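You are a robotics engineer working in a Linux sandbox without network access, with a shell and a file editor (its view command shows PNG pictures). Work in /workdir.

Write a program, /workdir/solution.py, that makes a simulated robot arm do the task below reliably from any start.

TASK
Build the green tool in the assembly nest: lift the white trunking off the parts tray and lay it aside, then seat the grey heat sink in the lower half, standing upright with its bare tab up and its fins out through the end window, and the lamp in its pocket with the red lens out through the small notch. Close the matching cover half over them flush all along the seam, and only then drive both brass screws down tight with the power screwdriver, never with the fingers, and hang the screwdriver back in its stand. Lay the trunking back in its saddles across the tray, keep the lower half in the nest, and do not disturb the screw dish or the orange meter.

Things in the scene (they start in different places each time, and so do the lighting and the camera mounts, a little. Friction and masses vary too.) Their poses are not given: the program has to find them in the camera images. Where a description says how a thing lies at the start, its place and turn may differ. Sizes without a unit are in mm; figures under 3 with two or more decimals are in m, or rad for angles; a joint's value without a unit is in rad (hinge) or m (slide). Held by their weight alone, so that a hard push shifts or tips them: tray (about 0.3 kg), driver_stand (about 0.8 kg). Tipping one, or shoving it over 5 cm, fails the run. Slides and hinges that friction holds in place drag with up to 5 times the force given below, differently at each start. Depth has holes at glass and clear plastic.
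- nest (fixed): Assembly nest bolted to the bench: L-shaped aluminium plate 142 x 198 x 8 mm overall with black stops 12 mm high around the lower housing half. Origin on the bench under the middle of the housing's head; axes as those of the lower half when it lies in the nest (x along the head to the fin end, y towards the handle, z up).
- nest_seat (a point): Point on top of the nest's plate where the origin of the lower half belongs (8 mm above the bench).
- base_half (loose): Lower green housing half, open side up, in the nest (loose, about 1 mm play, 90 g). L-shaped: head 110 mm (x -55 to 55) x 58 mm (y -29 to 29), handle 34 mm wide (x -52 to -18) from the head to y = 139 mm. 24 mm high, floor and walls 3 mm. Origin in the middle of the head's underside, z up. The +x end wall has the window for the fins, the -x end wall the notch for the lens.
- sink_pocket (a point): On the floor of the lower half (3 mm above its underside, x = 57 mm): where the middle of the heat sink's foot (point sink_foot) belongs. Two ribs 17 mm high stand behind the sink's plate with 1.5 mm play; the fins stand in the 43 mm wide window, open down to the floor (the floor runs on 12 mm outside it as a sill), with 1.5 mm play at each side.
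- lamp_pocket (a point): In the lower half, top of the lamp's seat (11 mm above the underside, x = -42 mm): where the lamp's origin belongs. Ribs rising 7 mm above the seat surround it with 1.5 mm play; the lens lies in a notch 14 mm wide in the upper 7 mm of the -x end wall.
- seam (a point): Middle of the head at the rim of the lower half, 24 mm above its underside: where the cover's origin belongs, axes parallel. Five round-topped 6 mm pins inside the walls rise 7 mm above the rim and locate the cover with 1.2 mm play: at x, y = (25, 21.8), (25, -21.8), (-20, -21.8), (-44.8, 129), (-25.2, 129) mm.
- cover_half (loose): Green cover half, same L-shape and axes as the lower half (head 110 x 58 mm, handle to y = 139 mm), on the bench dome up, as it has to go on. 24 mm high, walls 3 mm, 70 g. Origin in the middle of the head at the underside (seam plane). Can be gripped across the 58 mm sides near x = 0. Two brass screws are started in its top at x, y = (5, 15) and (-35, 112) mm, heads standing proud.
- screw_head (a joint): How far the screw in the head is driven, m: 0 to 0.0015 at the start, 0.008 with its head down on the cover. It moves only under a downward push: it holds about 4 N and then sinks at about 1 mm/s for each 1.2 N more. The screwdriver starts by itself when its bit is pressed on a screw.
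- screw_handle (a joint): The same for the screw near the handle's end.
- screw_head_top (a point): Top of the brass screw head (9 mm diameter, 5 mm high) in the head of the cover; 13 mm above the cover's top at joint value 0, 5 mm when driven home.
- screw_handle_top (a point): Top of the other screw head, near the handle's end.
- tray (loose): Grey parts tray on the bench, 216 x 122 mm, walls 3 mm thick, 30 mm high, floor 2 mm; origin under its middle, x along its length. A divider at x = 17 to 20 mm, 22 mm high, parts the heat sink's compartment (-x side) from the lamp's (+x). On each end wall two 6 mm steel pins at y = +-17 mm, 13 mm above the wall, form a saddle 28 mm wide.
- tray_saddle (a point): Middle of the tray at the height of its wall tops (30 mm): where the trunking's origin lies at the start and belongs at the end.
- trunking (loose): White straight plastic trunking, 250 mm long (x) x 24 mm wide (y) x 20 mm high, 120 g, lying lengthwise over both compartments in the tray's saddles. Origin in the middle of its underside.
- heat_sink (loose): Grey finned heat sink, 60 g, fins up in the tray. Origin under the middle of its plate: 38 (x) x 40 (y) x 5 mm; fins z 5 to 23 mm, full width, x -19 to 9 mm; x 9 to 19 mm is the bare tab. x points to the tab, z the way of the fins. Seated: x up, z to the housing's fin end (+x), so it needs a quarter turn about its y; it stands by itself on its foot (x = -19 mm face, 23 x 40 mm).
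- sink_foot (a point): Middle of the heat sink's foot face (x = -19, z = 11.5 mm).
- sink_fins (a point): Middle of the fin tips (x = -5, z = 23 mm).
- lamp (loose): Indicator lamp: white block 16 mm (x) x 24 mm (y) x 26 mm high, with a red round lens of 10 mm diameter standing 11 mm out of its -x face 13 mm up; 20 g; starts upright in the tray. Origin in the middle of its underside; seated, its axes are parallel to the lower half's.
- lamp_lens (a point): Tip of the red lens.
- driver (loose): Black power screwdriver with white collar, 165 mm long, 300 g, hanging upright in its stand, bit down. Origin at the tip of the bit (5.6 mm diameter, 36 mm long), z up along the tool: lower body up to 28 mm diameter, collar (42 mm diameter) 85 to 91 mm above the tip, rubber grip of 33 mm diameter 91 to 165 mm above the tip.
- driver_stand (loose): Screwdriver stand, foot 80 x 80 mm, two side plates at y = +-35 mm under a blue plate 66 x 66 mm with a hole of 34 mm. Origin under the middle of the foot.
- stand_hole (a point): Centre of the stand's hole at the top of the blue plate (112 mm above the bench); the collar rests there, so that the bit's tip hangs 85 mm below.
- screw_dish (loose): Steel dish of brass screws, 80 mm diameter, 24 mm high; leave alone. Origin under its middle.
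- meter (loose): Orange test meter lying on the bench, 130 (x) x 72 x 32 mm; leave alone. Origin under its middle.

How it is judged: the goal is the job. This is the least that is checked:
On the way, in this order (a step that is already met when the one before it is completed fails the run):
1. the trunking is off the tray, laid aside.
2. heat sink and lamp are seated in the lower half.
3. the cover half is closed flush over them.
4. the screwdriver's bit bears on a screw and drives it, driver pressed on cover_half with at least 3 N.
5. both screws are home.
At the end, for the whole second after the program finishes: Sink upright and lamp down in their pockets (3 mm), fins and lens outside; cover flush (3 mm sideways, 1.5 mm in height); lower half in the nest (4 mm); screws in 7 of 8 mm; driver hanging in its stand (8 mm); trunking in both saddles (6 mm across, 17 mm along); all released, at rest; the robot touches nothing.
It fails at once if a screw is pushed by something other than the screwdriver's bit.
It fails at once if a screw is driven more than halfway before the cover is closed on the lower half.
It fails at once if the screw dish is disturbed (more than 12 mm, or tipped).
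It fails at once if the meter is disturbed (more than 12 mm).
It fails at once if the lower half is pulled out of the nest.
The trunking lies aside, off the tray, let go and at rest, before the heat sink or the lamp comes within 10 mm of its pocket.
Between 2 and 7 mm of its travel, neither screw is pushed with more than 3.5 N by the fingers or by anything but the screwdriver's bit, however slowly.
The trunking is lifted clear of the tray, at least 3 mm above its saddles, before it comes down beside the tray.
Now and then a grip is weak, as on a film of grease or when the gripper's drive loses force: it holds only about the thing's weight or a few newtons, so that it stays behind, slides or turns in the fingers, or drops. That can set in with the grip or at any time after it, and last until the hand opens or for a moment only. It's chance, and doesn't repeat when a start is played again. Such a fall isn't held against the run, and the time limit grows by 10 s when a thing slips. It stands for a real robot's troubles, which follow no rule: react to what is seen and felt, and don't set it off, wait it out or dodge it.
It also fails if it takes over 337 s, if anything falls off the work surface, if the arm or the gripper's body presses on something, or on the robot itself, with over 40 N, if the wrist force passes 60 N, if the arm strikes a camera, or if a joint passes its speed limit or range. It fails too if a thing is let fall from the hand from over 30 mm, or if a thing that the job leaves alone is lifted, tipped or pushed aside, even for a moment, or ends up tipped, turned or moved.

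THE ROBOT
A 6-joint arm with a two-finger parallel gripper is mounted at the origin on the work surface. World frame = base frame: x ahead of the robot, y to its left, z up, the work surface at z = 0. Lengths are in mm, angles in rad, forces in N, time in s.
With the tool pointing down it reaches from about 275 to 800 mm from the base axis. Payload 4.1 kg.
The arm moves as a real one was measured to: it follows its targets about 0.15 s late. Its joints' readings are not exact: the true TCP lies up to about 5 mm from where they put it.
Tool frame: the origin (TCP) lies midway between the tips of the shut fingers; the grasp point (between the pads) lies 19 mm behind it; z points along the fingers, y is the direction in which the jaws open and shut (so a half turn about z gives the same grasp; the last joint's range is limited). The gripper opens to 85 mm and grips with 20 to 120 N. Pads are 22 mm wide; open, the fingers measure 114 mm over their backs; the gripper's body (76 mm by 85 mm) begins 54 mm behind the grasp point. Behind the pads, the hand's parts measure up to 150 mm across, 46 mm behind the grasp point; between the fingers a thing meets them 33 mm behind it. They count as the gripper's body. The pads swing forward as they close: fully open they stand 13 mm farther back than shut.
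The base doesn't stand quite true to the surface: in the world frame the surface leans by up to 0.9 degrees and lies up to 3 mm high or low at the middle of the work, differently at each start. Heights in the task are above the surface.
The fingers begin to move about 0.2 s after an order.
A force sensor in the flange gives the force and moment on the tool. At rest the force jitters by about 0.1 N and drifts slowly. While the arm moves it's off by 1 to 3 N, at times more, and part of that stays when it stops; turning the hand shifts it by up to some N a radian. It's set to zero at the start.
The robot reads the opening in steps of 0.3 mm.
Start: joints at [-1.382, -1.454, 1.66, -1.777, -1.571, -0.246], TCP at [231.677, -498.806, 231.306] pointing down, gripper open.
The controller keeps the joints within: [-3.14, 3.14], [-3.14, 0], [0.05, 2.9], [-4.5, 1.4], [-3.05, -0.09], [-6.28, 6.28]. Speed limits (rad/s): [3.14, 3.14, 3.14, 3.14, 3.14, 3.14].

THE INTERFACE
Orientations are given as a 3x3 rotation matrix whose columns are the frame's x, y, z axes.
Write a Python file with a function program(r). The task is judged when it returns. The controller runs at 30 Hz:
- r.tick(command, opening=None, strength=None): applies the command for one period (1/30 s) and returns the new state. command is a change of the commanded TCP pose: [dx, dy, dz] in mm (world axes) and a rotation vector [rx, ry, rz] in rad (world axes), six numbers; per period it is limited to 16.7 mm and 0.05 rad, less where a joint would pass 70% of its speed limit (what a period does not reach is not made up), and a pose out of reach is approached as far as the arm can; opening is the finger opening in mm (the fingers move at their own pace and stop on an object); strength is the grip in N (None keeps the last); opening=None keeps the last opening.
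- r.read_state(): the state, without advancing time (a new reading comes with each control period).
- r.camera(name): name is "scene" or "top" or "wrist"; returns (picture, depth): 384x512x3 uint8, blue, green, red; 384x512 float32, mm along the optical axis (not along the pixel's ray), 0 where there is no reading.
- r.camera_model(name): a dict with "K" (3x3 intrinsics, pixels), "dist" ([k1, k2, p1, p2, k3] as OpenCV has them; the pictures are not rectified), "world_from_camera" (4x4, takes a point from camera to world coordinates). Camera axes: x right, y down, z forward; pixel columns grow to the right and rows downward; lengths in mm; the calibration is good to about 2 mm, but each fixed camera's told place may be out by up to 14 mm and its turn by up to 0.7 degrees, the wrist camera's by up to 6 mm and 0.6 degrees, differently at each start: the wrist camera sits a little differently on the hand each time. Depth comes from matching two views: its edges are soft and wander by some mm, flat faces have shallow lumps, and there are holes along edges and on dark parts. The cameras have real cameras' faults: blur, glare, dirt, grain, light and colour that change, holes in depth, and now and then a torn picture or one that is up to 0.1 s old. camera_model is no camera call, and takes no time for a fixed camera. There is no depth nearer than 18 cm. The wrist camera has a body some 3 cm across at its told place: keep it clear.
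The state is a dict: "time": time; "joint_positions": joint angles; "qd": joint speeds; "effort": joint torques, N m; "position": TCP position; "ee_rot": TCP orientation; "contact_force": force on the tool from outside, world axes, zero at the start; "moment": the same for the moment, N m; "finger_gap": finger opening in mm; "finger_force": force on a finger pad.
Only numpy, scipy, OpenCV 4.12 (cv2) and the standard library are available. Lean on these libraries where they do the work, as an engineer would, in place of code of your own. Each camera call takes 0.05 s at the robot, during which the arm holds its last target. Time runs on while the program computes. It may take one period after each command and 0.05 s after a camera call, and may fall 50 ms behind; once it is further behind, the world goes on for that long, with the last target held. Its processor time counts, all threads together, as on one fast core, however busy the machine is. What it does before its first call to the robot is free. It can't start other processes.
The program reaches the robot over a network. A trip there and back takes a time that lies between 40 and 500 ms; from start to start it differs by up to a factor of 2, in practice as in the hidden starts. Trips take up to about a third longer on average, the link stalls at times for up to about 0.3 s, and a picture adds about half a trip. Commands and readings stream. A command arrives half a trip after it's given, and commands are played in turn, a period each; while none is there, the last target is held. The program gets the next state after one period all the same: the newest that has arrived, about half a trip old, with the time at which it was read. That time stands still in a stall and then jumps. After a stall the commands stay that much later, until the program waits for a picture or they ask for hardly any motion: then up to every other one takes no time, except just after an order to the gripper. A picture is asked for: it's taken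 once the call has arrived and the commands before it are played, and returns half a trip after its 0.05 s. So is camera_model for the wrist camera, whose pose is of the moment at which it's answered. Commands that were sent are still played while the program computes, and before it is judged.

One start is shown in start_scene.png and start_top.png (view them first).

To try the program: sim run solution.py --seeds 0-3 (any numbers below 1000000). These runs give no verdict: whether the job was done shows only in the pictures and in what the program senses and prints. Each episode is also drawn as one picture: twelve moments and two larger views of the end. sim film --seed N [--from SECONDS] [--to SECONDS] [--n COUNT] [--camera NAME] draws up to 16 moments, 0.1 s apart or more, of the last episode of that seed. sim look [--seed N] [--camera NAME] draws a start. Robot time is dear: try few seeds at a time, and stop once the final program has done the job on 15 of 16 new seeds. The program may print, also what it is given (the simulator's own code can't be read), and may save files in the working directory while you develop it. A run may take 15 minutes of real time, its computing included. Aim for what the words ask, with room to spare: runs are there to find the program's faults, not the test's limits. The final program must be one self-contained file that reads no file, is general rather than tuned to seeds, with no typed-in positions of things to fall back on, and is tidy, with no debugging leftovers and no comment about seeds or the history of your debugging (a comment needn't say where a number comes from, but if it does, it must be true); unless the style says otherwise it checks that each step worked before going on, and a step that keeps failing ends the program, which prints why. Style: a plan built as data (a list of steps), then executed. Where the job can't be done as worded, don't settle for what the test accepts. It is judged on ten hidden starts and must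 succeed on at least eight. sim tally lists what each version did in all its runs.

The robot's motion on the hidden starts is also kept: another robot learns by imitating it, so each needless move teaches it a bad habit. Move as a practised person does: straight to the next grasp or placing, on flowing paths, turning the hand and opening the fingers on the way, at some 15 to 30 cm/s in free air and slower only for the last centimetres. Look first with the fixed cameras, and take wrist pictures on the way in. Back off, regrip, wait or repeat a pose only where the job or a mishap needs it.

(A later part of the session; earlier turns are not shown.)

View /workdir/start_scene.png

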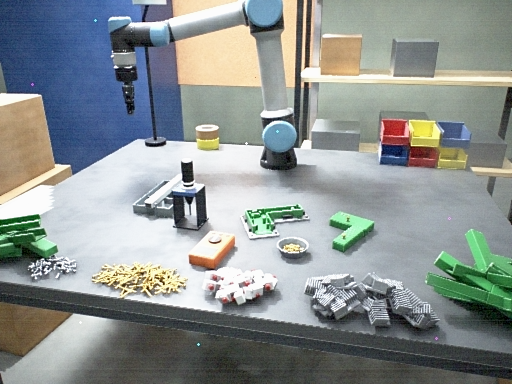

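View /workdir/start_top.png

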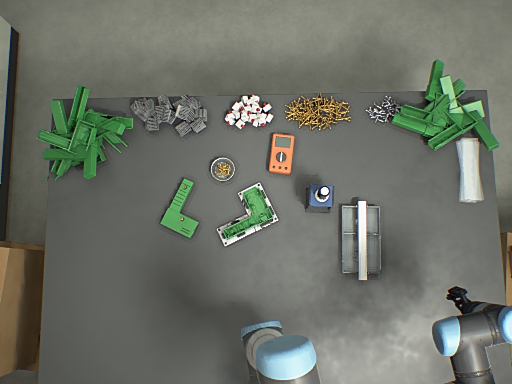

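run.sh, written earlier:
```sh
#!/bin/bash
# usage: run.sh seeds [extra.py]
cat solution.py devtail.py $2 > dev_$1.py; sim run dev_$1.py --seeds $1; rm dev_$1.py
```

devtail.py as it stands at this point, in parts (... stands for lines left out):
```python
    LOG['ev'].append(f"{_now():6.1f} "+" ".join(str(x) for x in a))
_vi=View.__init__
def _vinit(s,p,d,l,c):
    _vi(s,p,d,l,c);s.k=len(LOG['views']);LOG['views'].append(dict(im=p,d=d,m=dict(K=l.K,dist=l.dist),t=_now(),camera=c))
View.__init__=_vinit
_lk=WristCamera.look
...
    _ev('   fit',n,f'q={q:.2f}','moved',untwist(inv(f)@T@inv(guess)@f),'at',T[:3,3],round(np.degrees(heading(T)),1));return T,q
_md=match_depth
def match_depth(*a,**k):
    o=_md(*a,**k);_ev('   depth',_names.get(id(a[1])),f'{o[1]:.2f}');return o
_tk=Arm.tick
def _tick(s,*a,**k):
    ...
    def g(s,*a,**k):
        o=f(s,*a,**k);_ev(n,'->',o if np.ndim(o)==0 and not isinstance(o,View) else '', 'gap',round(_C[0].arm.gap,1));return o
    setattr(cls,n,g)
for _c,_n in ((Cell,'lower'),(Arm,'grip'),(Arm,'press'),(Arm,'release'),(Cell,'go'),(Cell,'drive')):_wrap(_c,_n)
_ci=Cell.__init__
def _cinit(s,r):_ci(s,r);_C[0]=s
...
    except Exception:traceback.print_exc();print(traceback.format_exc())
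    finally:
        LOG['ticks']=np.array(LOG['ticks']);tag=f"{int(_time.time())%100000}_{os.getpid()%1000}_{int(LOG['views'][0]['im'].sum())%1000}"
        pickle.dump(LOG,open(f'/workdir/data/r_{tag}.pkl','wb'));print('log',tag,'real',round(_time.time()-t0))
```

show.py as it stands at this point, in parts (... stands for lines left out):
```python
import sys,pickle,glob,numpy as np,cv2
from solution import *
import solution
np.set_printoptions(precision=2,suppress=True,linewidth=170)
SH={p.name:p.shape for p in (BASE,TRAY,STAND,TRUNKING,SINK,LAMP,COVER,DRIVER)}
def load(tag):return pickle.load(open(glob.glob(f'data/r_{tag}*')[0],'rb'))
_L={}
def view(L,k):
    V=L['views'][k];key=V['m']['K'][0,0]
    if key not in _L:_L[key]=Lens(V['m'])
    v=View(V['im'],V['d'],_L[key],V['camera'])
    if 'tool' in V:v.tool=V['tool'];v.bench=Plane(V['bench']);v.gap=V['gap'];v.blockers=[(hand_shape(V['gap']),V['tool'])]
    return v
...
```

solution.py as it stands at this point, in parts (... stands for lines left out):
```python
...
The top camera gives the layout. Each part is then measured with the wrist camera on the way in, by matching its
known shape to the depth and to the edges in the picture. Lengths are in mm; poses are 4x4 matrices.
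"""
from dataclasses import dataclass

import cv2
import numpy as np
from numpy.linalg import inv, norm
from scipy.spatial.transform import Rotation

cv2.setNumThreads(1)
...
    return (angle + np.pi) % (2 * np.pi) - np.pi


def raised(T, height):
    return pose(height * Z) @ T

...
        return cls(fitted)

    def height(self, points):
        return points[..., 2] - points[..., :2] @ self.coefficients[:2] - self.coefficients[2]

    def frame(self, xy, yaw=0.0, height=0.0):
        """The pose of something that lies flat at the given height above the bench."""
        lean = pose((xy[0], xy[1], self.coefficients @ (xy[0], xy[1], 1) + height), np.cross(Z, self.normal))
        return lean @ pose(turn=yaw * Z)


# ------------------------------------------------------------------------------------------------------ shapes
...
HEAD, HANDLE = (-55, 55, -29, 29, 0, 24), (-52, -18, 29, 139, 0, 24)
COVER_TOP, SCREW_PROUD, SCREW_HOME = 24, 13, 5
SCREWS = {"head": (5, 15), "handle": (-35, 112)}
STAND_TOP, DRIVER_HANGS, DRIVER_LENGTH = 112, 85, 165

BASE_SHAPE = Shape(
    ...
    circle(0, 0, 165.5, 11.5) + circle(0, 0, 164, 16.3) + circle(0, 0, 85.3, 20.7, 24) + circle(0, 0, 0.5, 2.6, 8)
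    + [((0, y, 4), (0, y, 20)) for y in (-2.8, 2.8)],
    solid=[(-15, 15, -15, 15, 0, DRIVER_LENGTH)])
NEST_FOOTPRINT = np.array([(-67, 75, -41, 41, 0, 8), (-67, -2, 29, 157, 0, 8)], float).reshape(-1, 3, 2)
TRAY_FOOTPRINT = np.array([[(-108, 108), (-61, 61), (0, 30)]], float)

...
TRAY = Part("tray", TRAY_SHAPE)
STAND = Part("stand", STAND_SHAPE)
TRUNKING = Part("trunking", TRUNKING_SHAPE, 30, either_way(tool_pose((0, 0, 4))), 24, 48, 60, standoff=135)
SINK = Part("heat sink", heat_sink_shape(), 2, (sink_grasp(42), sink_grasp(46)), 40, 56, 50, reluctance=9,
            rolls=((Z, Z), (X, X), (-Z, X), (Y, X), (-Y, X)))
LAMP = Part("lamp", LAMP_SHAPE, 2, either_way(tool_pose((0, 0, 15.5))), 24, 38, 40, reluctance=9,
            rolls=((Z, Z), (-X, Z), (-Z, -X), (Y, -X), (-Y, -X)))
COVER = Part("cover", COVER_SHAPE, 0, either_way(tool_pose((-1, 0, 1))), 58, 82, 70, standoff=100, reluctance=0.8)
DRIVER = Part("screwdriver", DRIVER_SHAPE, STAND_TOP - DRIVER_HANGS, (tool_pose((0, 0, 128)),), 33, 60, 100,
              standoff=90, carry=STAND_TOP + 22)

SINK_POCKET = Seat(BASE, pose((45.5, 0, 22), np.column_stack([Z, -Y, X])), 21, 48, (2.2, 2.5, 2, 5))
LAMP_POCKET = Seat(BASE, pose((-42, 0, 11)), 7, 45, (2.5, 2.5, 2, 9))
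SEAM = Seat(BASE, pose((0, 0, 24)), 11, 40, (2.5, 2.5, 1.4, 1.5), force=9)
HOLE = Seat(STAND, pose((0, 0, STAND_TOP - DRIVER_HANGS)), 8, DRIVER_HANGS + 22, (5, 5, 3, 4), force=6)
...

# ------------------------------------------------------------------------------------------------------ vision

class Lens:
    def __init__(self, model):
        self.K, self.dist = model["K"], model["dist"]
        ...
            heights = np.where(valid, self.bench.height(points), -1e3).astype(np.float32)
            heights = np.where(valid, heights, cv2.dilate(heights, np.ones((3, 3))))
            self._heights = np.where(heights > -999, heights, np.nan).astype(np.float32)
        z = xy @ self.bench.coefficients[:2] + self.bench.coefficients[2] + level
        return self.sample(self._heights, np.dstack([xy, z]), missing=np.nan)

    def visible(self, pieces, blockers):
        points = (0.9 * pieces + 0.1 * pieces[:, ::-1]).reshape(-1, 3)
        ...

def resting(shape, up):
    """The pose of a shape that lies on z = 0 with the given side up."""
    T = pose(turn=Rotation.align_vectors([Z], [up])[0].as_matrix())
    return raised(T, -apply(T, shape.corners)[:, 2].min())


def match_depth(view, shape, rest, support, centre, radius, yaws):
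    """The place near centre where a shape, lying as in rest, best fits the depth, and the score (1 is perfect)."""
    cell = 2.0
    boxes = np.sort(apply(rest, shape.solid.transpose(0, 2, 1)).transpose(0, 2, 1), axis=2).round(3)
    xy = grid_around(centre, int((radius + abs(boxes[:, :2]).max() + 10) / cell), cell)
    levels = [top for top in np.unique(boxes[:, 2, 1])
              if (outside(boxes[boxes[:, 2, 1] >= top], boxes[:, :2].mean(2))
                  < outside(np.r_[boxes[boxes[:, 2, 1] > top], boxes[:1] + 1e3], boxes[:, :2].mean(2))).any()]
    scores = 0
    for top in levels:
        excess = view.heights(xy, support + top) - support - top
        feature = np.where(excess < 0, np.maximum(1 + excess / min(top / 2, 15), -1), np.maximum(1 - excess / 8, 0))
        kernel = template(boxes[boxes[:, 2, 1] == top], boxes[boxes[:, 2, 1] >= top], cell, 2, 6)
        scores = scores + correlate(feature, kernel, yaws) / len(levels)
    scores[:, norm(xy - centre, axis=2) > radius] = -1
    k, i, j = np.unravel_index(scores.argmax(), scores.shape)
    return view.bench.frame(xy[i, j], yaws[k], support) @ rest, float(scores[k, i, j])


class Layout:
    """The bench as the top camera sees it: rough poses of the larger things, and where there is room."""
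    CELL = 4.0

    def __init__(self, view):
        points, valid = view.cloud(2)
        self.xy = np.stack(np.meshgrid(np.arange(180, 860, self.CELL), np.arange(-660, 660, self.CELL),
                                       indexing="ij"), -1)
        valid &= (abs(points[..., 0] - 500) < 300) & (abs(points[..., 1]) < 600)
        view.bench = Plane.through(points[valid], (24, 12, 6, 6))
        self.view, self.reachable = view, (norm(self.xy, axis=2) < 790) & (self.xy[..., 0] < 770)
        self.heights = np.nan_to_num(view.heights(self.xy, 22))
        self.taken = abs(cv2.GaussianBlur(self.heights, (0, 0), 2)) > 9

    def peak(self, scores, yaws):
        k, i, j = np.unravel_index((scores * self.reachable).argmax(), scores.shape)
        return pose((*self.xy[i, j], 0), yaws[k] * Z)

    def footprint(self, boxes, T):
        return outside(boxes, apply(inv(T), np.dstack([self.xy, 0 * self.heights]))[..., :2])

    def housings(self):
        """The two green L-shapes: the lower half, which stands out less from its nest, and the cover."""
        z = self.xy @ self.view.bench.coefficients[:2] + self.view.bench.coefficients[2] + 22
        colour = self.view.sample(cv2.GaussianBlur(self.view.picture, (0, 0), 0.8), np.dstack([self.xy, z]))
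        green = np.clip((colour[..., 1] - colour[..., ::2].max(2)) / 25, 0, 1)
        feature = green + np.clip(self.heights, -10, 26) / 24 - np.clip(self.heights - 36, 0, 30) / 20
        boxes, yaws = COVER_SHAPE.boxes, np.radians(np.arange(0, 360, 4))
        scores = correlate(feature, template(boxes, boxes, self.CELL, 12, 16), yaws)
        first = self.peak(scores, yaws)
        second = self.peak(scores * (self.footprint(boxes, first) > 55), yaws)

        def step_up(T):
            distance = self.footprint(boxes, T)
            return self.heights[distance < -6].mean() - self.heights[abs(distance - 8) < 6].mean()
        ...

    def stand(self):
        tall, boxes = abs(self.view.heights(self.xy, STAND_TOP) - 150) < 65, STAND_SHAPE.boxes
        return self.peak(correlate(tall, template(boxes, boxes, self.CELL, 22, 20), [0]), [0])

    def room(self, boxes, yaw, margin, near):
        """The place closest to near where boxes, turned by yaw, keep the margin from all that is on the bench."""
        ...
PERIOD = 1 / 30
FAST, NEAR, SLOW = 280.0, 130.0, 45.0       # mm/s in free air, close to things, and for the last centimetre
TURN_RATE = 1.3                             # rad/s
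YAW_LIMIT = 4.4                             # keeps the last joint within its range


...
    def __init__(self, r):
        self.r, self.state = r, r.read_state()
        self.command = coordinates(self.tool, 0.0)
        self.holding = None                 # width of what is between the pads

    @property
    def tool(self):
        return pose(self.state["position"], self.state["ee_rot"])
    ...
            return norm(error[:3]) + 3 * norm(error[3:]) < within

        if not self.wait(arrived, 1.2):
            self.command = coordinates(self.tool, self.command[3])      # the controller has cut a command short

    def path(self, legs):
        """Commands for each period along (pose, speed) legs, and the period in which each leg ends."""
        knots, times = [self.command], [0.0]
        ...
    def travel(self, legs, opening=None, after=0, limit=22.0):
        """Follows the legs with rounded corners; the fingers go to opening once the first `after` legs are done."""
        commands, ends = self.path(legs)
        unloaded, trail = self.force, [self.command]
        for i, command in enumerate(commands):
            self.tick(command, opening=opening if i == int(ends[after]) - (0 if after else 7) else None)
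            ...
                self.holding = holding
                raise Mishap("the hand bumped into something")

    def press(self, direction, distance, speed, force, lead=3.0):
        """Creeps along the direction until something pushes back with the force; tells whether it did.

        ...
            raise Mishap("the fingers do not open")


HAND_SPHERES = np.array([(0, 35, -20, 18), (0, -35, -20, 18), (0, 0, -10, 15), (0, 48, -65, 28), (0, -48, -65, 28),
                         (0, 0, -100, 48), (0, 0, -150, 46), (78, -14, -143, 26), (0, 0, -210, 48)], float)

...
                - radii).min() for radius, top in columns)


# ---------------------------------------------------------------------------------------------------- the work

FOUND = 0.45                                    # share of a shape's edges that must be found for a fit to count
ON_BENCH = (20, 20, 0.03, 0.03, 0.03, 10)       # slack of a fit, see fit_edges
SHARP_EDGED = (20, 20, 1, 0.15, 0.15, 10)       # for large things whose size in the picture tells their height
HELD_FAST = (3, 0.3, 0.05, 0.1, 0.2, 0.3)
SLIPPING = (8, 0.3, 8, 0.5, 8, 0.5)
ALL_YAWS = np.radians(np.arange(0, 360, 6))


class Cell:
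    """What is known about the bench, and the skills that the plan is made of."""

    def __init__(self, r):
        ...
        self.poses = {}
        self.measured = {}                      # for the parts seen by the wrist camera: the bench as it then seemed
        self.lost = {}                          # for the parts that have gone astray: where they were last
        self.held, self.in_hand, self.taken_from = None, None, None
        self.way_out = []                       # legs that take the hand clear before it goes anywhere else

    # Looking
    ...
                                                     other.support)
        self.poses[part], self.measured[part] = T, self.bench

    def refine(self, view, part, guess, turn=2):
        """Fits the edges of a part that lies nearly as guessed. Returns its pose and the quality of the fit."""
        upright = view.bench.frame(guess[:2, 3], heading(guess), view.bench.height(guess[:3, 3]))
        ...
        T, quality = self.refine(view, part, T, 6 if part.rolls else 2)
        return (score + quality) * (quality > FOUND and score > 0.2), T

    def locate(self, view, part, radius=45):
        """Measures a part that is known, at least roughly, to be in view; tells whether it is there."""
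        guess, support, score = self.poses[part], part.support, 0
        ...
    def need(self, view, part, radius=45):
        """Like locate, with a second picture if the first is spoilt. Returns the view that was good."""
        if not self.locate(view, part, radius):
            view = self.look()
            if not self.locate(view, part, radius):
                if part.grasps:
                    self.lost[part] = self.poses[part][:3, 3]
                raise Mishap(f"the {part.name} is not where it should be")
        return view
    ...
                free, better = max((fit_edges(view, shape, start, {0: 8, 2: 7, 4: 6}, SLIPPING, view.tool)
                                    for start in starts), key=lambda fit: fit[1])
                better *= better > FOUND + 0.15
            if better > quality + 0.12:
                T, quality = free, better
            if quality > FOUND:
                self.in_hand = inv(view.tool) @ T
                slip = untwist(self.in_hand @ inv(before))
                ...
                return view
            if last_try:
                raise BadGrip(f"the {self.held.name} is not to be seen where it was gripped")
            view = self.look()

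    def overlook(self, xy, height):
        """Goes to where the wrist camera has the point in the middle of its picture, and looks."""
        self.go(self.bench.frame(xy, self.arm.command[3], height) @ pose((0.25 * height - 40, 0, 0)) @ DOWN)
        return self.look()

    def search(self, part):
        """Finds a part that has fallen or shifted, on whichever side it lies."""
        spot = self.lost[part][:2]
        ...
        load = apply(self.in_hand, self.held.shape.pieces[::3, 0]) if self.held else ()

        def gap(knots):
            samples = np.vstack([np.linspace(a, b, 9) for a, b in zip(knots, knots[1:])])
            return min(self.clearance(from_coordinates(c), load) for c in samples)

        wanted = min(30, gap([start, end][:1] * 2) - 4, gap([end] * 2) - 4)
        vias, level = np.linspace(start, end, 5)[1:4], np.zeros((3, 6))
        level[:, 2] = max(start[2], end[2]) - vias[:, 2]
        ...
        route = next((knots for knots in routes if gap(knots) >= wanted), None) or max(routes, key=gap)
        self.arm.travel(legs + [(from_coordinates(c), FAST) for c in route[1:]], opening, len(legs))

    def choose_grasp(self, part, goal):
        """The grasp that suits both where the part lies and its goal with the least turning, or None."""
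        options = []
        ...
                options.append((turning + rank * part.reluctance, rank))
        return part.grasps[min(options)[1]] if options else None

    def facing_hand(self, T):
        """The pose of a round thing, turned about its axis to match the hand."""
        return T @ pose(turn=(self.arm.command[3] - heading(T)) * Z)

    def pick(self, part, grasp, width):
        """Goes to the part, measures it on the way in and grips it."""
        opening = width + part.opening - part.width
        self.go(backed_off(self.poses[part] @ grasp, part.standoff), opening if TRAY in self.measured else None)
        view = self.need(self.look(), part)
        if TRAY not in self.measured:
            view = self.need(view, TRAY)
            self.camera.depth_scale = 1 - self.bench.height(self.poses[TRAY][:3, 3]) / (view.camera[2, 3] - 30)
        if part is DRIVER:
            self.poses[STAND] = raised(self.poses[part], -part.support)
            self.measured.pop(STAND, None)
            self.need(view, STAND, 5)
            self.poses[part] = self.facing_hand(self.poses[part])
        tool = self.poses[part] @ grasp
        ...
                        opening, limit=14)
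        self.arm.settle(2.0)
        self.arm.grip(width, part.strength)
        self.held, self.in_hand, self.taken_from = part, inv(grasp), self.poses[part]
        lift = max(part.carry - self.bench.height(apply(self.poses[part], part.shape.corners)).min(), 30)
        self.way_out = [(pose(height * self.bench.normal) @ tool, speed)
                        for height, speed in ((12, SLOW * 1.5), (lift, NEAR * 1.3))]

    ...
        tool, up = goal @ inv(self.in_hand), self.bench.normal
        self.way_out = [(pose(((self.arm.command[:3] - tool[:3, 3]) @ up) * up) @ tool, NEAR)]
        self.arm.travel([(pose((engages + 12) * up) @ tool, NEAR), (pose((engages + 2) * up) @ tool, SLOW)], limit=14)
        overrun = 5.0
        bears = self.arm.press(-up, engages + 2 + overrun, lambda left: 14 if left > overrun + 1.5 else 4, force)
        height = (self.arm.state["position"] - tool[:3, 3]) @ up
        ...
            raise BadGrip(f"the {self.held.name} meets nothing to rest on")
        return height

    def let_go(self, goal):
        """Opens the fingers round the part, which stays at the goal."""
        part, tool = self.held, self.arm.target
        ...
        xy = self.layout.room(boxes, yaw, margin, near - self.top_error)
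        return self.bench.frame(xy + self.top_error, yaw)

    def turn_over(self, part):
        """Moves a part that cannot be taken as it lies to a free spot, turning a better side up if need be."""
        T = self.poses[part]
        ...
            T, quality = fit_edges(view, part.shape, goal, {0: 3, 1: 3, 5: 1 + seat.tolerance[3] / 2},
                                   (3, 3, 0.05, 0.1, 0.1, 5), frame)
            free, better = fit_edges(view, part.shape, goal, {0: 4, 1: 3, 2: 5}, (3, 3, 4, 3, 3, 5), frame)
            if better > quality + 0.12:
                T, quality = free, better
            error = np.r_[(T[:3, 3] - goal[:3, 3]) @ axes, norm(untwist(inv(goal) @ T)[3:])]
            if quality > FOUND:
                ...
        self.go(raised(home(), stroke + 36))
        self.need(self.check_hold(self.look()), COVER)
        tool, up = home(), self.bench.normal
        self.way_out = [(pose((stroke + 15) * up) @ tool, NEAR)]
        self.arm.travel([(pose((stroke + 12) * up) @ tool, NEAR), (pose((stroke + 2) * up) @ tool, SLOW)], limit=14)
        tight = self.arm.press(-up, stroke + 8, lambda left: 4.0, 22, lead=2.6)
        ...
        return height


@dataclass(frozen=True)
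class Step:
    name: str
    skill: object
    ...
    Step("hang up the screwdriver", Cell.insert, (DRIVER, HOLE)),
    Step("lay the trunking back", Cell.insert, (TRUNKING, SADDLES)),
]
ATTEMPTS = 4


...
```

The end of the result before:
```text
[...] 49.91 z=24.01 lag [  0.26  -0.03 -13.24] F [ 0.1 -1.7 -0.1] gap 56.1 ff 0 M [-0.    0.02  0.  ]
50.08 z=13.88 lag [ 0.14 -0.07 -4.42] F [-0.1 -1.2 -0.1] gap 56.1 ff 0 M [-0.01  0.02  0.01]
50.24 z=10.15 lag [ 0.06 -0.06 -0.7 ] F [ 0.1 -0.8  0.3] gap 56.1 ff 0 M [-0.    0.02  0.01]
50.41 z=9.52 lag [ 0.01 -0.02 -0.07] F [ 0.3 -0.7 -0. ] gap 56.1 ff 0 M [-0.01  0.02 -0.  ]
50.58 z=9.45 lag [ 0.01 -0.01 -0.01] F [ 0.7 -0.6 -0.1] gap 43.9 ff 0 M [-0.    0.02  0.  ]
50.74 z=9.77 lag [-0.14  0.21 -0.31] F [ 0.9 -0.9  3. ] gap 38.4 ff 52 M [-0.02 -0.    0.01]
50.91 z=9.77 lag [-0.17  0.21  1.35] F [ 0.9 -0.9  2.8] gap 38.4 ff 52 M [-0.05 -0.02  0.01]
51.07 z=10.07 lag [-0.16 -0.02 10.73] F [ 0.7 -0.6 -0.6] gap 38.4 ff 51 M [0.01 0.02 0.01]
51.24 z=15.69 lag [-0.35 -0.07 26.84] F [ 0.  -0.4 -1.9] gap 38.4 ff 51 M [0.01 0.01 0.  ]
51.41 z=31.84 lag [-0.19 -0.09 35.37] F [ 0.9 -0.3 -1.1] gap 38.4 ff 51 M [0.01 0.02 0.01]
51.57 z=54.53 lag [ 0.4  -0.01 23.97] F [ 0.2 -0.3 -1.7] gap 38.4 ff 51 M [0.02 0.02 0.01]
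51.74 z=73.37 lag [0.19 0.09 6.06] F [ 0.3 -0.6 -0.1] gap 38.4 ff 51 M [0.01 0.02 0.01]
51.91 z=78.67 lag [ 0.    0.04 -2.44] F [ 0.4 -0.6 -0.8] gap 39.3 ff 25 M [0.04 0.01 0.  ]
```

```bash
cd /workdir; python3 - <<'E'
s=open('solution.py').read()
def rep(a,b):
    global s
    assert s.count(a)==1,(s.count(a),a)
    s=s.replace(a,b)
def between(a,b,new):
    global s
    i=s.index(a);j=s.index(b,i);s=s[:i]+new+s[j:]
rep('''from dataclasses import dataclass
''','''import copy
from dataclasses import dataclass
''')
rep('''        lean = pose((xy[0], xy[1], self.coefficients @ (xy[0], xy[1], 1) + height), np.cross(Z, self.normal))
        return lean @ pose(turn=yaw * Z)
''','''        position = xy[0], xy[1], self.coefficients @ (xy[0], xy[1], 1) + height / self.normal[2]
        return pose(position, turn_from(Z, self.normal)) @ pose(turn=yaw * Z)

    def lowered(self, distance):
        return Plane(self.coefficients - Z * distance / self.normal[2])
''')
rep('''        return points[..., 2] - points[..., :2] @ self.coefficients[:2] - self.coefficients[2]
''','''        return points @ self.normal - self.coefficients[2] * self.normal[2]

    def above(self, xy, height):
        """The points at the given height over a map of places."""
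        return np.dstack([xy, xy @ self.coefficients[:2] + self.coefficients[2] + height / self.normal[2]])
''')
rep('''def raised(T, height):''','''def turn_from(a, b):
    """The shortest rotation that takes direction a to direction b."""
    return Rotation.align_vectors([b], [a])[0].as_matrix()


def raised(T, height):''')
rep("    T = pose(turn=Rotation.align_vectors([Z], [up])[0].as_matrix())","    T = pose(turn=turn_from(up, Z))")
rep('''        z = xy @ self.bench.coefficients[:2] + self.bench.coefficients[2] + level
        return self.sample(self._heights, np.dstack([xy, z]), missing=np.nan)
''','''        return self.sample(self._heights, self.bench.above(xy, level), missing=np.nan)

    def over(self, plane):
        """The same view with another plane in place of the bench."""
        view = copy.copy(self)
        view.bench, view._heights = plane, None
        return view
''')
rep('''        z = self.xy @ self.view.bench.coefficients[:2] + self.view.bench.coefficients[2] + 22
        colour = self.view.sample(cv2.GaussianBlur(self.view.picture, (0, 0), 0.8), np.dstack([self.xy, z]))
''','''        colour = self.view.sample(cv2.GaussianBlur(self.view.picture, (0, 0), 0.8), self.view.bench.above(self.xy, 22))
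''')
rep('''        return self.peak(correlate(tall, template(boxes, boxes, self.CELL, 22, 20), [0]), [0])
''','''        rough = self.peak(correlate(tall, template(boxes, boxes, self.CELL, 22, 20), [0]), [0])
        fits = [fit_edges(self.view, STAND_SHAPE, self.view.bench.frame(rough[:2, 3], yaw), {0: 10, 1: 10, 5: 12},
                          ON_BENCH) for yaw in np.radians((-34, -11, 11, 34))]
        T, quality = max(fits, key=lambda fit: fit[1])
        return pose((*T[:2, 3], 0), heading(T) * Z) if quality > 0.6 else rough
''')
between("FOUND = 0.45","class Cell:","")
rep('''class Lens:''','''FOUND = 0.45                                    # share of a shape's edges that must be found for a fit to count
ON_BENCH = (20, 20, 0.03, 0.03, 0.03, 10)       # slack of a fit, see fit_edges
SHARP_EDGED = (20, 20, 1, 0.15, 0.15, 10)       # for large things whose size in the picture tells their height
ASKEW = (20, 20, 0.5, 1.5, 1.5, 10)
HELD_FAST = (3, 0.3, 0.05, 0.1, 0.2, 0.3)
SLIPPING = (8, 0.3, 8, 0.5, 8, 0.5)
ALL_YAWS = np.radians(np.arange(0, 360, 5))


class Lens:''')
between('''def match_depth(''','''class Layout:''','''def match_depth(view, shape, rest, support, centre, radius, yaws):
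    """Places near centre where a shape, lying as in rest, fits the depth: the best for each quarter turn in yaws.

    Returns pairs of a score (1 is perfect) and a pose.
    """
    cell = 2.0
    boxes = np.sort(apply(rest, shape.solid.transpose(0, 2, 1)).transpose(0, 2, 1), axis=2).round(3)
    xy = grid_around(centre, int((radius + abs(boxes[:, :2]).max() + 10) / cell), cell)
    middles, tops = boxes[:, :2].mean(2), boxes[:, 2, 1]
    levels = {top for middle, top in zip(middles, tops) if top == tops.max() or outside(boxes[tops > top], middle) > 0}
    scores = 0
    for top in levels:
        excess = view.heights(xy, support + top) - support - top
        feature = np.where(excess < 0, np.maximum(1 + excess / min(top / 2, 15), -1), np.maximum(1 - excess / 8, 0))
        scores = scores + correlate(feature, template(boxes[tops == top], boxes[tops >= top], cell, 2, 6), yaws)
    scores[:, norm(xy - centre, axis=2) > radius] = -1
    first = yaws[np.argmax(scores.max((1, 2)))]
    quarters = np.round((yaws - first) / (np.pi / 2)) % 4
    matches = []
    for quarter in np.unique(quarters):
        k, i, j = np.unravel_index((scores - 9 * (quarters != quarter)[:, None, None]).argmax(), scores.shape)
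        matches.append((scores[k, i, j] / len(levels), view.bench.frame(xy[i, j], yaws[k], support) @ rest))
    return matches


def distance_to(shape, T, points):
    """How far points lie outside the bulk of a shape."""
    local = apply(inv(T), points)[:, None]
    return np.maximum(shape.solid[..., 0] - local, local - shape.solid[..., 1]).max(2).min(1)


def flat_patches(points, count=5):
    """The largest flat faces that look upwards among the points, as pairs of a plane and a middle."""
    random, patches = np.random.default_rng(0), []
    while len(patches) < count and len(points) > 40:
        tree = KDTree(points)
        best = np.zeros(len(points), bool)
        for around in tree.query_ball_point(points[random.integers(len(points), size=60)], 7):
            middle = points[around].mean(0)
            normal = np.linalg.svd(points[around] - middle, full_matrices=False)[2][-1]
            if len(around) > 12 and abs(normal[2]) > 0.68:
                on = (abs((points - middle) @ normal) < 1.3) & (norm(points - middle, axis=1) < 45)
                best = max(best, on, key=np.sum)
        if best.sum() < 30:
            break
        plane = Plane.through(points[best], (99, 1.3))
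        patches.append((plane, np.median(points[best], 0)))
        points = points[(abs(plane.height(points)) > 2.5) | (norm(points - patches[-1][1], axis=1) > 70)]
    return patches


''')
rep('''from scipy.spatial.transform''','''from scipy.spatial import KDTree
from scipy.spatial.transform''')
rep('''NEST_FOOTPRINT =''','''LYING_DRIVER_SHAPE = Shape(
    [], [((0, side * y0, z0), (0, side * y1, z1)) for side in (-1, 1) for y0, z0, y1, z1 in
         ((16.4, 104, 16.4, 163), (20.7, 85.5, 20.7, 90.5), (14, 66, 14, 83), (2.8, 1, 2.8, 34))]
    + [((x, y, z), (x, y + 6, z)) for x, z in ((16, 164.5), (20.5, 85.5), (20.5, 90.5)) for y in (-6, 0)],
    solid=[(-19, 16, -11, 11, 60, DRIVER_LENGTH)])
NEST_FOOTPRINT =''')
rep('''SINK = Part("heat sink", heat_sink_shape(), 2, (sink_grasp(42), sink_grasp(46)), 40, 56, 50, reluctance=9,
            rolls=((Z, Z), (X, X), (-Z, X), (Y, X), (-Y, X)))''','''SINK = Part("heat sink", heat_sink_shape(), 2, (sink_grasp(42), sink_grasp(46), tool_pose((4.5, 0, 10), -X)),
            40, 56, 50, reluctance=9, rolls=((Z, X), (X, X), (-Z, X), (Y, X), (-Y, X)))''')
rep('''rolls=((Z, Z), (-X, Z), (-Z, -X), (Y, -X), (-Y, -X)))''','''rolls=((Z, Z), (-X, Z), (X, Z), (-Z, -X), (Y, -X), (-Y, -X)))''')
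rep('''              standoff=90, carry=STAND_TOP + 22)
''','''              standoff=90, carry=STAND_TOP + 22)
LYING_DRIVER = Part("fallen screwdriver", LYING_DRIVER_SHAPE, 0, either_way(tool_pose((-3, 0, 122), -X - Z))[::-1],
                    33, 56, 100, carry=STAND_TOP + 22, rolls=((X, Z),))
''')
rep("21, 48, (2.2, 2.5, 2, 5))","21, 48, (1.7, 2.5, 2, 5))")
# arm
rep('''        self.holding = None                 # width of what is between the pads
''','''        self.holding = None                 # width of what is between the pads
        self.unloaded = self.force          # the force reading when the arm last stood free
''')
rep('''            self.command = coordinates(self.tool, self.command[3])      # the controller has cut a command short
''','''            self.command = coordinates(self.tool, self.command[3])      # the controller has cut a command short
        self.unloaded = self.force
''')
between('''        unloaded, trail = self.force''','''    def press(''','''        trail, free = [self.command], False
        for i, command in enumerate(commands):
            self.tick(command, opening=opening if i == (int(ends[after]) if after else 0) else None)
            trail.append(command)
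            push = norm(self.force - self.unloaded)
            free |= push < 8
            if free and push > limit:
                reached = np.argmin([norm(c[:3] - self.state["position"]) for c in trail])
                for c in trail[:max(reached - 4, 0):-1]:
                    self.tick(c)
                raise Mishap("the hand bumped into something")

''')
between('''    def press(''','''    def ease(''','''    def press(self, direction, distance, speed, force):
        """Creeps along the direction until something pushes back with the force; tells whether it did.

        speed is a function of the distance left. The command leads the last reading by little more than the
        arm's give, which bounds the force however late the readings are.
        """
        self.wait(lambda: norm(self.lag) < 4, 1.0)
        unloaded, end = self.force, self.state["time"] + 4 + distance / 2
        while self.state["time"] < end:
            push = (unloaded - self.force) @ direction
            if push > force:
                return True
            lead = self.lag @ direction - max(push, 0) / STIFFNESS
            if distance <= 0 and lead < 0.2:
                break
            room = min(1 + 0.2 * speed(distance), 3) - lead
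            step = np.clip(min(room, distance), 0, speed(distance) * PERIOD)
            self.tick(self.command + np.r_[step * direction, 0, 0, 0])
            distance -= step
        return False

''')
rep('''YAW_LIMIT =''','''STIFFNESS = 14.0                            # N/mm that the arm gives way with, roughly
YAW_LIMIT =''')
between('''HAND_SPHERES =''','''# ---------------------------------------------------------------------------------------------------- the work''','''def hand_spheres(gap):
    """Spheres (x, y, z, radius) that cover the hand, its camera and the flange."""
    finger = [(x, gap / 2 + y, z - tip_setback(gap), 8) for x in (-7, 7)
              for y, z in ((1, -5), (8, -20), (10, -38), (25, -46))]
    finger += [(x, y, z, 9) for x in (-7, 7) for y, z in ((gap / 4 + 43, -72), (60, -92), (45, -98))]
    body = [(0, 0, -112, 44), (0, 0, -155, 44), (0, 0, -205, 46), (78, -14, -143, 23), (50, 0, -160, 25)]
    return np.vstack([finger, np.multiply(finger, (1, -1, 1, 1)), body])


def clearance(tool, gap, stand, driver_in_stand, load=()):
    """The room between the stand and the hand, the wrist and the points of the load.

    It is minus infinity for a pose that the arm cannot reach comfortably.
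    """
    centre, shoulder, fifth = wrist_axes(tool)
    forearm = centre + 100 * fifth - 127 * shoulder
    if not 225 < norm(forearm - 163 * Z) < 803:
        return -np.inf
    spheres = np.r_[hand_spheres(gap), np.c_[np.reshape(load, (-1, 3)), np.zeros(len(load))]]
    centres = apply(inv(stand), np.vstack([apply(tool, spheres[:, :3]), centre, centre + 100 * fifth, forearm]))
    room = norm(np.maximum(abs(centres) - (38, 38, STAND_TOP), 0), axis=1)
    if driver_in_stand:
        beyond = norm(centres[:, :2], axis=1) - 21, centres[:, 2] - DRIVER.support - DRIVER_LENGTH
        room = np.minimum(room, np.hypot(*np.maximum(beyond, 0)))
    return (room - np.r_[spheres[:, 3], 62, 62, 62]).min()


def crowding(tool, gap, points):
    """How many of the points are in the way of the hand as it comes to a grasp."""
    x, y, z = abs(apply(inv(tool), points) + tip_setback(gap) * Z - Z).T
    ahead = apply(inv(tool), points)[:, 2] + tip_setback(gap) > 1
    fingers = (x < 12) & (y > gap / 2 - 1) & (y < gap / 2 + np.where(z < 8, 8.5, 16))
    links = (z > 38) & (x < 20) & (y < 70) & (y > gap / 2) | (z > 70) & (x < 44) & (y < 70)
    return int(((fingers | links) & ~ahead).sum())


''')
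# cell
rep('''        self.held, self.in_hand, self.taken_from = None, None, None
''','''        self.clutter = {}                       # for those found again: the points seen around them
        self.lay_at = {}                        # for the parts taken from the bench: where they lay
        self.held, self.in_hand = None, None
''')
between("    def refine(","    def locate(",'''    def refine(self, view, part, guess, turn=2, slack=None):
        """Fits the edges of a part that lies nearly as guessed. Returns its pose and the quality of the fit."""
        upright = view.bench.frame(guess[:2, 3], heading(guess), view.bench.height(guess[:3, 3]))
        slack = slack or (SHARP_EDGED if part in (BASE, TRAY, COVER) else ON_BENCH)
        return fit_edges(view, part.shape, guess, {0: 4, 1: 4, 5: turn}, slack, upright)

    def find(self, view, part, centre, radius, yaws, support, up=Z, slack=None):
        """Looks for a part by its depth, then its edges. Returns a score, 0 if it is not found, and the pose."""
        rest = np.eye(4) if np.array_equal(up, Z) else resting(part.shape, up)
        matches = match_depth(view, part.shape, rest, support, centre[:2], radius, yaws)
        found = [(0, None)]
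        for score, guess in matches:
            if score > max(0.2, max(score for score, _ in matches) - 0.15):
                T, quality = self.refine(view, part, guess, 5 if len(yaws) > 30 else 2, slack)
                found.append(((score + quality) * (quality > FOUND), T))
        return max(found, key=lambda match: match[0])

''')
rep('''            if better > quality + 0.12:
                T, quality = free, better
            if quality > FOUND:
                self.in_hand''','''            if better > quality + 0.1 and (quality < FOUND or norm(untwist(inv(T) @ free)) > 2.5):
                T, quality = free, better
            if quality > FOUND:
                self.in_hand''')
rep('''            if better > quality + 0.12:
                T, quality = free, better
            error''','''            if better > quality + 0.12 and (quality < FOUND or norm(untwist(inv(T) @ free)) > 2):
                T, quality = free, better
            error''')
between("    def search(","    def go(",'''    def recognise(self, view, part, spot):
        """Looks for a part near the spot: first lying flat, on any side, then propped up on something."""
        sides = [up for up, _ in part.rolls] or [Z]
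        supports = {0, part.support} if part.support != 2 else {2 * self.in_tray(spot)}
        found = [self.find(view, part, spot, 110, ALL_YAWS, support, up) for support in supports for up in sides]
        if max(score for score, _ in found) < 1.4 and part not in (DRIVER, LYING_DRIVER):
            points, valid = view.cloud(2)
            points = points[valid & (view.bench.height(points) > 7) & (norm(points[..., :2] - spot, axis=2) < 130)]
            for shape, T in view.blockers[1:]:
                points = points[distance_to(shape, T, points) > 4]
            reach = min(norm(np.ptp(part.shape.corners, axis=0)) * 0.6, 130)
            for plane, middle in flat_patches(points):
                for up in sides:
                    under = view.over(plane.lowered(np.ptp(part.shape.corners @ up)))
                    score, T = self.find(under, part, middle, reach, ALL_YAWS, 0, up, ASKEW)
                    if score and view.bench.height(apply(T, part.shape.corners)).min() > -4:
                        found.append((score - 0.1, T))
        return max(found, key=lambda match: match[0])

    def in_tray(self, xy):
        return outside(TRAY_FOOTPRINT, apply(inv(self.poses[TRAY]), (*xy, 0))[:2]) < 0

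    def search(self, part):
        """Finds a part that has fallen or shifted. Returns the part, or the form in which it has turned up."""
        forms = (DRIVER, LYING_DRIVER) if part is DRIVER else (part,)
        for offset in ((0, 0), (-110, 0), (0, 130), (0, -130), (110, 0)):
            spot = self.lost[part][:2] + offset
            near_stand = norm(spot - self.poses[STAND][:2, 3]) < 180
            view = self.overlook(spot, 140 if part.rolls and not near_stand else 240)
            score, T, form = max(((*self.recognise(view, form, spot), form) for form in forms), key=lambda f: f[0])
            if score > 1.1:
                points, valid = view.cloud(2)
                self.clutter[form] = points[valid][distance_to(form.shape, T, points[valid]) > 7 - 3 * bool(part.rolls)]
                self.record(form, T)
                if form is part:
                    del self.lost[part]
                return form
        raise Mishap(f"the {part.name} cannot be found")

    # Moving

    def clearance(self, tool, gap, load=()):
        driver_in_stand = self.held is not DRIVER and DRIVER not in self.lost
        return clearance(tool, gap, self.poses[STAND], driver_in_stand, load)

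''')
rep('''np.linspace(a, b, 9) for''','''np.linspace(a, b, 14) for''')
rep("self.clearance(from_coordinates(c), load) for","self.clearance(from_coordinates(c), max(self.arm.gap, opening or 0), load) for")
rep("gap([start, end][:1] * 2)","gap([start] * 2)")
between("    def choose_grasp(","    def facing_hand(",'''    def can_grasp(self, part, grasp, opening):
        tool = self.poses[part] @ grasp
        return (tool[2, 2] < -0.62
                and min(self.clearance(T, opening) for T in (tool, backed_off(tool, part.standoff))) > 4
                and crowding(tool, opening, self.clutter.get(part, np.zeros((0, 3)))) < 12)

    def turning(self, *tools):
        """How far the hand has to turn to take up the poses one after the other."""
        return abs(wrap(np.diff([self.arm.command[3], *map(heading, tools)]))).sum()

    def choose_grasp(self, part, goal):
        """The grasp that suits both where the part lies and its goal with the least turning, or None."""
        if part is DRIVER:
            self.poses[part] = self.facing_hand(self.poses[part])
            return part.grasps[0]
        options = [(self.turning(self.poses[part] @ grasp, goal @ grasp) + rank * part.reluctance, rank)
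                   for rank, grasp in enumerate(part.grasps) if self.can_grasp(part, grasp, part.opening)
                   and min(self.clearance(raised(goal @ grasp, h), part.opening) for h in (0, 48)) > 4]
        return part.grasps[min(options)[1]] if options else None

''')
rep('''    def pick(self, part, grasp, width):
        """Goes to the part, measures it on the way in and grips it."""
        opening = width + part.opening - part.width
''','''    def pick(self, part, grasp, width, opening):
        """Goes to the part, measures it on the way in and grips it."""
''')
rep('''        view = self.need(self.look(), part)
        if TRAY''','''        view = self.look()
        if part is not LYING_DRIVER:
            view = self.need(view, part)
        if TRAY''')
rep('''            self.poses[STAND] = raised(self.poses[part], -part.support)
            self.measured.pop(STAND, None)
''','''            self.poses[STAND] = self.bench.frame(self.poses[part][:2, 3], heading(self.poses[STAND]))
''')
rep('''        self.held, self.in_hand, self.taken_from = part, inv(grasp), self.poses[part]
        lift = max(part.carry - self.bench.height(apply(self.poses[part], part.shape.corners)).min(), 30)
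''','''        self.held, self.in_hand = part, inv(grasp)
        self.clutter.pop(part, None)
        heights = self.bench.height(apply(self.poses[part], part.shape.corners))
        if self.poses[part][2, 2] > 0.999 and heights.min() < 3:
            self.lay_at[part] = self.poses[part]
        lift = max(part.carry - heights.min(), 30)
''')
between('''        overrun = 5.0''','''    def let_go(''','''        overrun = 3.5       # a part in a weak grip slides back in the fingers without being felt
        self.arm.press(-up, engages + 2 + overrun, lambda left: 14 if left > overrun + 1.5 else 4, force)
        height = (self.arm.state["position"] - tool[:3, 3]) @ up
        self.arm.ease(-up)
        return height

''')
between("    def turn_over(","    # Steps",'''    def set_aside(self, up, near):
        """Puts the small part in the hand on a free spot of the bench, with the given side up."""
        part, grasp = self.held, inv(self.in_hand)
        spot, rest = self.free_spot(np.array([[(-20, 20)] * 3], float), 0, 75, near), resting(part.shape, up)

        def merit(goal):
            tools = [goal @ g for g in (grasp, *part.grasps[:1]) if (goal @ g)[2, 2] < -0.6]
            return min(40, *(self.clearance(T, part.opening) for T in tools)) - self.turning(goal @ grasp)

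        self.put_down(max((spot @ pose(turn=yaw * Z) @ rest for yaw in ALL_YAWS[::6]), key=merit), 8)

    def turn_over(self, part):
        """Moves a small part that cannot be taken as it lies into the open, turning a better side up if it can."""
        T, corners = self.poses[part], part.shape.corners[:8] if part is LAMP else part.shape.corners
        up, better = max(part.rolls, key=lambda roll: T[2, :3] @ roll[0])
        options = [(better, np.cross(up, better), 12)] if up @ better == 0 else []
        options += [(up, jaws, np.ptp(corners @ up) - depth) for depth in (12, 7) for jaws in (Y, Z, X)
                    if jaws @ up == 0]
        for next_up, jaws, floor in options:
            tcp, outward = (corners.min(0) + corners.max(0)) / 2 - 8 * unit(up + next_up), unit(up + next_up)
            while min(tcp @ side - (corners @ side).min() for side in (up, next_up)) < floor:
                tcp = tcp + 0.5 * outward
            width = np.ptp(corners @ jaws)
            grasps = sorted(either_way(tool_pose(tcp, -outward, jaws)), key=lambda g: self.turning(T @ g))
            for grasp, spare in [(grasp, spare) for spare in (14, 7) for grasp in grasps]:
                if self.can_grasp(part, grasp, width + spare):
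                    self.pick(part, grasp, width, width + spare)
                    return self.set_aside(next_up, T[:2, 3])
        raise Mishap(f"there is no room for the fingers round the {part.name}")

    def stand_up(self, part):
        """Takes the fallen screwdriver from the bench and hangs it in its stand."""
        grasp = next((grasp for grasp in part.grasps if self.can_grasp(part, grasp, part.opening)), None)
        if grasp is None:
            raise Mishap(f"there is no room for the fingers round the {part.name}")
        self.pick(part, grasp, part.width, part.opening)
        goals = [self.poses[STAND] @ HOLE.place @ pose(turn=yaw * Z) for yaw in ALL_YAWS[::6]]
        goal = min(goals, key=lambda goal: self.turning(goal @ grasp)
                   + 9 * (self.clearance(raised(goal @ grasp, part.carry), part.opening) < 0))
        self.put_down(goal, 30)
        del self.measured[part], self.poses[part], self.lost[DRIVER]
        self.record(DRIVER, goal)
        self.way_out.append((raised(self.way_out[-1][0], 45), NEAR))

    def take(self, part, goal):
        """Gets the part into the hand with a grasp that suits the goal."""
        for _ in range(4):
            if self.held is part:
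                return
            if part in self.lost and self.search(part) is LYING_DRIVER:
                self.stand_up(LYING_DRIVER)
            grasp = self.choose_grasp(part, goal)
            if grasp is not None:
                self.pick(part, grasp, part.width, part.opening)
            elif part.rolls:
                self.turn_over(part)
            else:
                self.pick(part, min(part.grasps, key=lambda g: -self.clearance(self.poses[part] @ g, part.opening)),
                          part.width, part.opening - 10)
        if self.held is not part:
            raise Mishap(f"the {part.name} cannot be grasped as it lies")

    def recover(self, mishap):
        """Makes the hand ready to try again."""
        part = self.held
        if part and not self.arm.holding:
            self.held, self.way_out = None, [(raised(self.arm.target, 25), NEAR)]
            self.arm.release(part.opening)
            now, before = (apply(T, part.shape.corners.mean(0)) for T in (self.arm.tool @ self.in_hand, self.poses[part]))
            if norm((now - before)[:2]) > 20 or part is LYING_DRIVER:
                self.lost[DRIVER if part is LYING_DRIVER else part] = now
        elif part is DRIVER and isinstance(mishap, BadGrip):
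            self.put_down(self.goal_of(part, HOLE), 30)
        elif part and part.rolls and isinstance(mishap, BadGrip):
            self.set_aside(max((up for up, _ in part.rolls), key=lambda up: -self.in_hand[2, :3] @ up + 0.15 * up[0]),
                           self.arm.command[:2])
        elif part and isinstance(mishap, BadGrip):
            self.put_down(self.lay_at[part], 15)
        elif not part and (self.arm.state["finger_force"] > 0.5 or self.arm.gap < 15):
            self.arm.release(min(self.arm.gap + 20, 85))

''')
between('''        self.way_out = [(pose((stroke + 15)''','''@dataclass(frozen=True)\nclass Step''','''        self.way_out = [(pose(5 * up) @ tool, SLOW * 0.7), (pose((stroke + 22) * up) @ tool, NEAR)]
        self.arm.travel([(pose((stroke + 12) * up) @ tool, NEAR), (pose((stroke + 2) * up) @ tool, SLOW)], limit=14)
        overrun = 6.0
        tight = self.arm.press(-up, stroke + 2 + overrun, lambda left: 4.5 if left > overrun - 1 else 2.5, TIGHT)
        height = (self.arm.state["position"] - tool[:3, 3]) @ up
        self.arm.ease(-up)
        if not tight:
            raise BadGrip(f"the {screw} screw did not come tight")
        if not -3 < height < 0.8:
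            raise Mishap(f"the screwdriver stopped {height:+.1f} mm from where the {screw} screw is home")
        return height


''')
rep('''STAND_TOP, DRIVER_HANGS''','''TIGHT = 30                          # N: more than the stiffest screw takes while it still sinks
STAND_TOP, DRIVER_HANGS''')
rep("ATTEMPTS = 4","ATTEMPTS = 5")
open('solution.py','w').write(s)
s=open('devtail.py').read()
s=s.replace("dict(im=p,d=d,","dict(im=cv2.imencode('.png',p,[cv2.IMWRITE_PNG_COMPRESSION,0])[1] if 0 else p,d=d,").replace("cv2.imencode('.png',p,[cv2.IMWRITE_PNG_COMPRESSION,0])[1] if 0 else p","p")
s=s.replace("        pickle.dump(LOG,","""        for V in LOG['views']:V['d']=(np.minimum(V['d'],3000)*20).astype(np.uint16);V['m']=dict(V['m'])
        del LOG['views'][64:]
        pickle.dump(LOG,""")
s=s.replace("_ev('   depth',_names.get(id(a[1])),f'{o[1]:.2f}')","_ev('   depth',_names.get(id(a[1])),np.round([m[0] for m in o],2),'up',a[2][2,:3])").replace("COVER,DRIVER)","COVER,DRIVER,LYING_DRIVER)").replace("(Cell,'go'),","(Cell,'go'),(Cell,'turn_over'),(Cell,'recover'),")
open('devtail.py','w').write(s)
s=open('show.py').read()
s=s.replace("v=View(V['im'],V['d'],","v=View(V['im'],V['d'].astype(np.float32)/(20 if V['d'].dtype==np.uint16 else 1),").replace("COVER,DRIVER)","COVER,DRIVER,LYING_DRIVER)")
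open('show.py','w').write(s)
E
rm data/r_179* data/r_18476*; python3 -c "import solution"; time ./run.sh 5-8
```

```text
seed 5: ran (118.17 s, 1.38 s of it while the program computed)
  peaks (forces smoothed over 0.04 s; joint_speed as a share of its limit): {'wrist_N': 31.55, 'joint_speed': 0.5}
  printed:
       1.3 s  done: survey the bench
       9.8 s  done: lay the trunking aside
      11.8 s  done: find the parts in the tray
      25.8 s  done: seat the heat sink
      38.5 s  done: seat the lamp
      43.8 s  close the cover: the part slipped out of the fingers
      56.3 s  done: close the cover
      67.0 s  done: drive the screw in the head
      72.7 s  done: drive the screw in the handle
      80.4 s  done: hang up the screwdriver
      88.0 s  lay the trunking back: the trunking has slid 4 mm and turned 2 degrees in the fingers
     100.0 s  lay the trunking back: the trunking has slid 5 mm and turned 2 degrees in the fingers
     116.8 s  done: lay the trunking back
    The tool is assembled.
    log 19449_861_404 real 550
seed 6: ran (103.95 s, 1.82 s of it while the program computed)
  peaks (forces smoothed over 0.04 s; joint_speed as a share of its limit): {'wrist_N': 37.29, 'joint_speed': 0.56}
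  printed:
       0.8 s  done: survey the bench
       6.1 s  lay the trunking aside: the part slipped out of the fingers
      15.8 s  lay the trunking aside: the trunking came down 7 mm above the bench
      24.0 s  done: lay the trunking aside
      25.9 s  done: find the parts in the tray
      38.9 s  done: seat the heat sink
      51.0 s  done: seat the lamp
      64.4 s  done: close the cover
      75.6 s  done: drive the screw in the head
      82.0 s  done: drive the screw in the handle
      89.8 s  done: hang up the screwdriver
     102.5 s  done: lay the trunking back
    The tool is assembled.
    log 19389_865_875 real 488
seed 7: ran (85.43 s, 1.01 s of it while the program computed)
  peaks (forces smoothed over 0.04 s; joint_speed as a share of its limit): {'wrist_N': 29.8, 'joint_speed': 0.69}
  printed:
       0.8 s  done: survey the bench
      10.8 s  done: lay the trunking aside
      12.9 s  done: find the parts in the tray
      27.1 s  done: seat the heat sink
      39.3 s  done: seat the lamp
      50.9 s  done: close the cover
      60.9 s  done: drive the screw in the head
      67.0 s  done: drive the screw in the handle
      73.5 s  done: hang up the screwdriver
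      84.0 s  done: lay the trunking back
    The tool is assembled.
    log 19242_863_971 real 342
seed 8: ran (82.88 s, 0.81 s of it while the program computed)
  peaks (forces smoothed over 0.04 s; joint_speed as a share of its limit): {'wrist_N': 29.68, 'joint_speed': 0.53}
  printed:
       0.9 s  done: survey the bench
       8.7 s  done: lay the trunking aside
      10.6 s  done: find the parts in the tray
      23.0 s  done: seat the heat sink
      35.2 s  done: seat the lamp
      47.5 s  done: close the cover
      57.8 s  done: drive the screw in the head
      64.0 s  done: drive the screw in the handle
      70.6 s  done: hang up the screwdriver
      81.5 s  done: lay the trunking back
    The tool is assembled.
    log 19248_866_164 real 347
seed 5 drawn, picture: /workdir/pics/film_25_5.png
seed 6 drawn, picture: /workdir/pics/film_25_6.png
seed 7 drawn, picture: /workdir/pics/film_25_7.png
seed 8 drawn, picture: /workdir/pics/film_25_8.png
4 run

real	9m35.950s
user	0m0.096s
sys	0m0.045s
```

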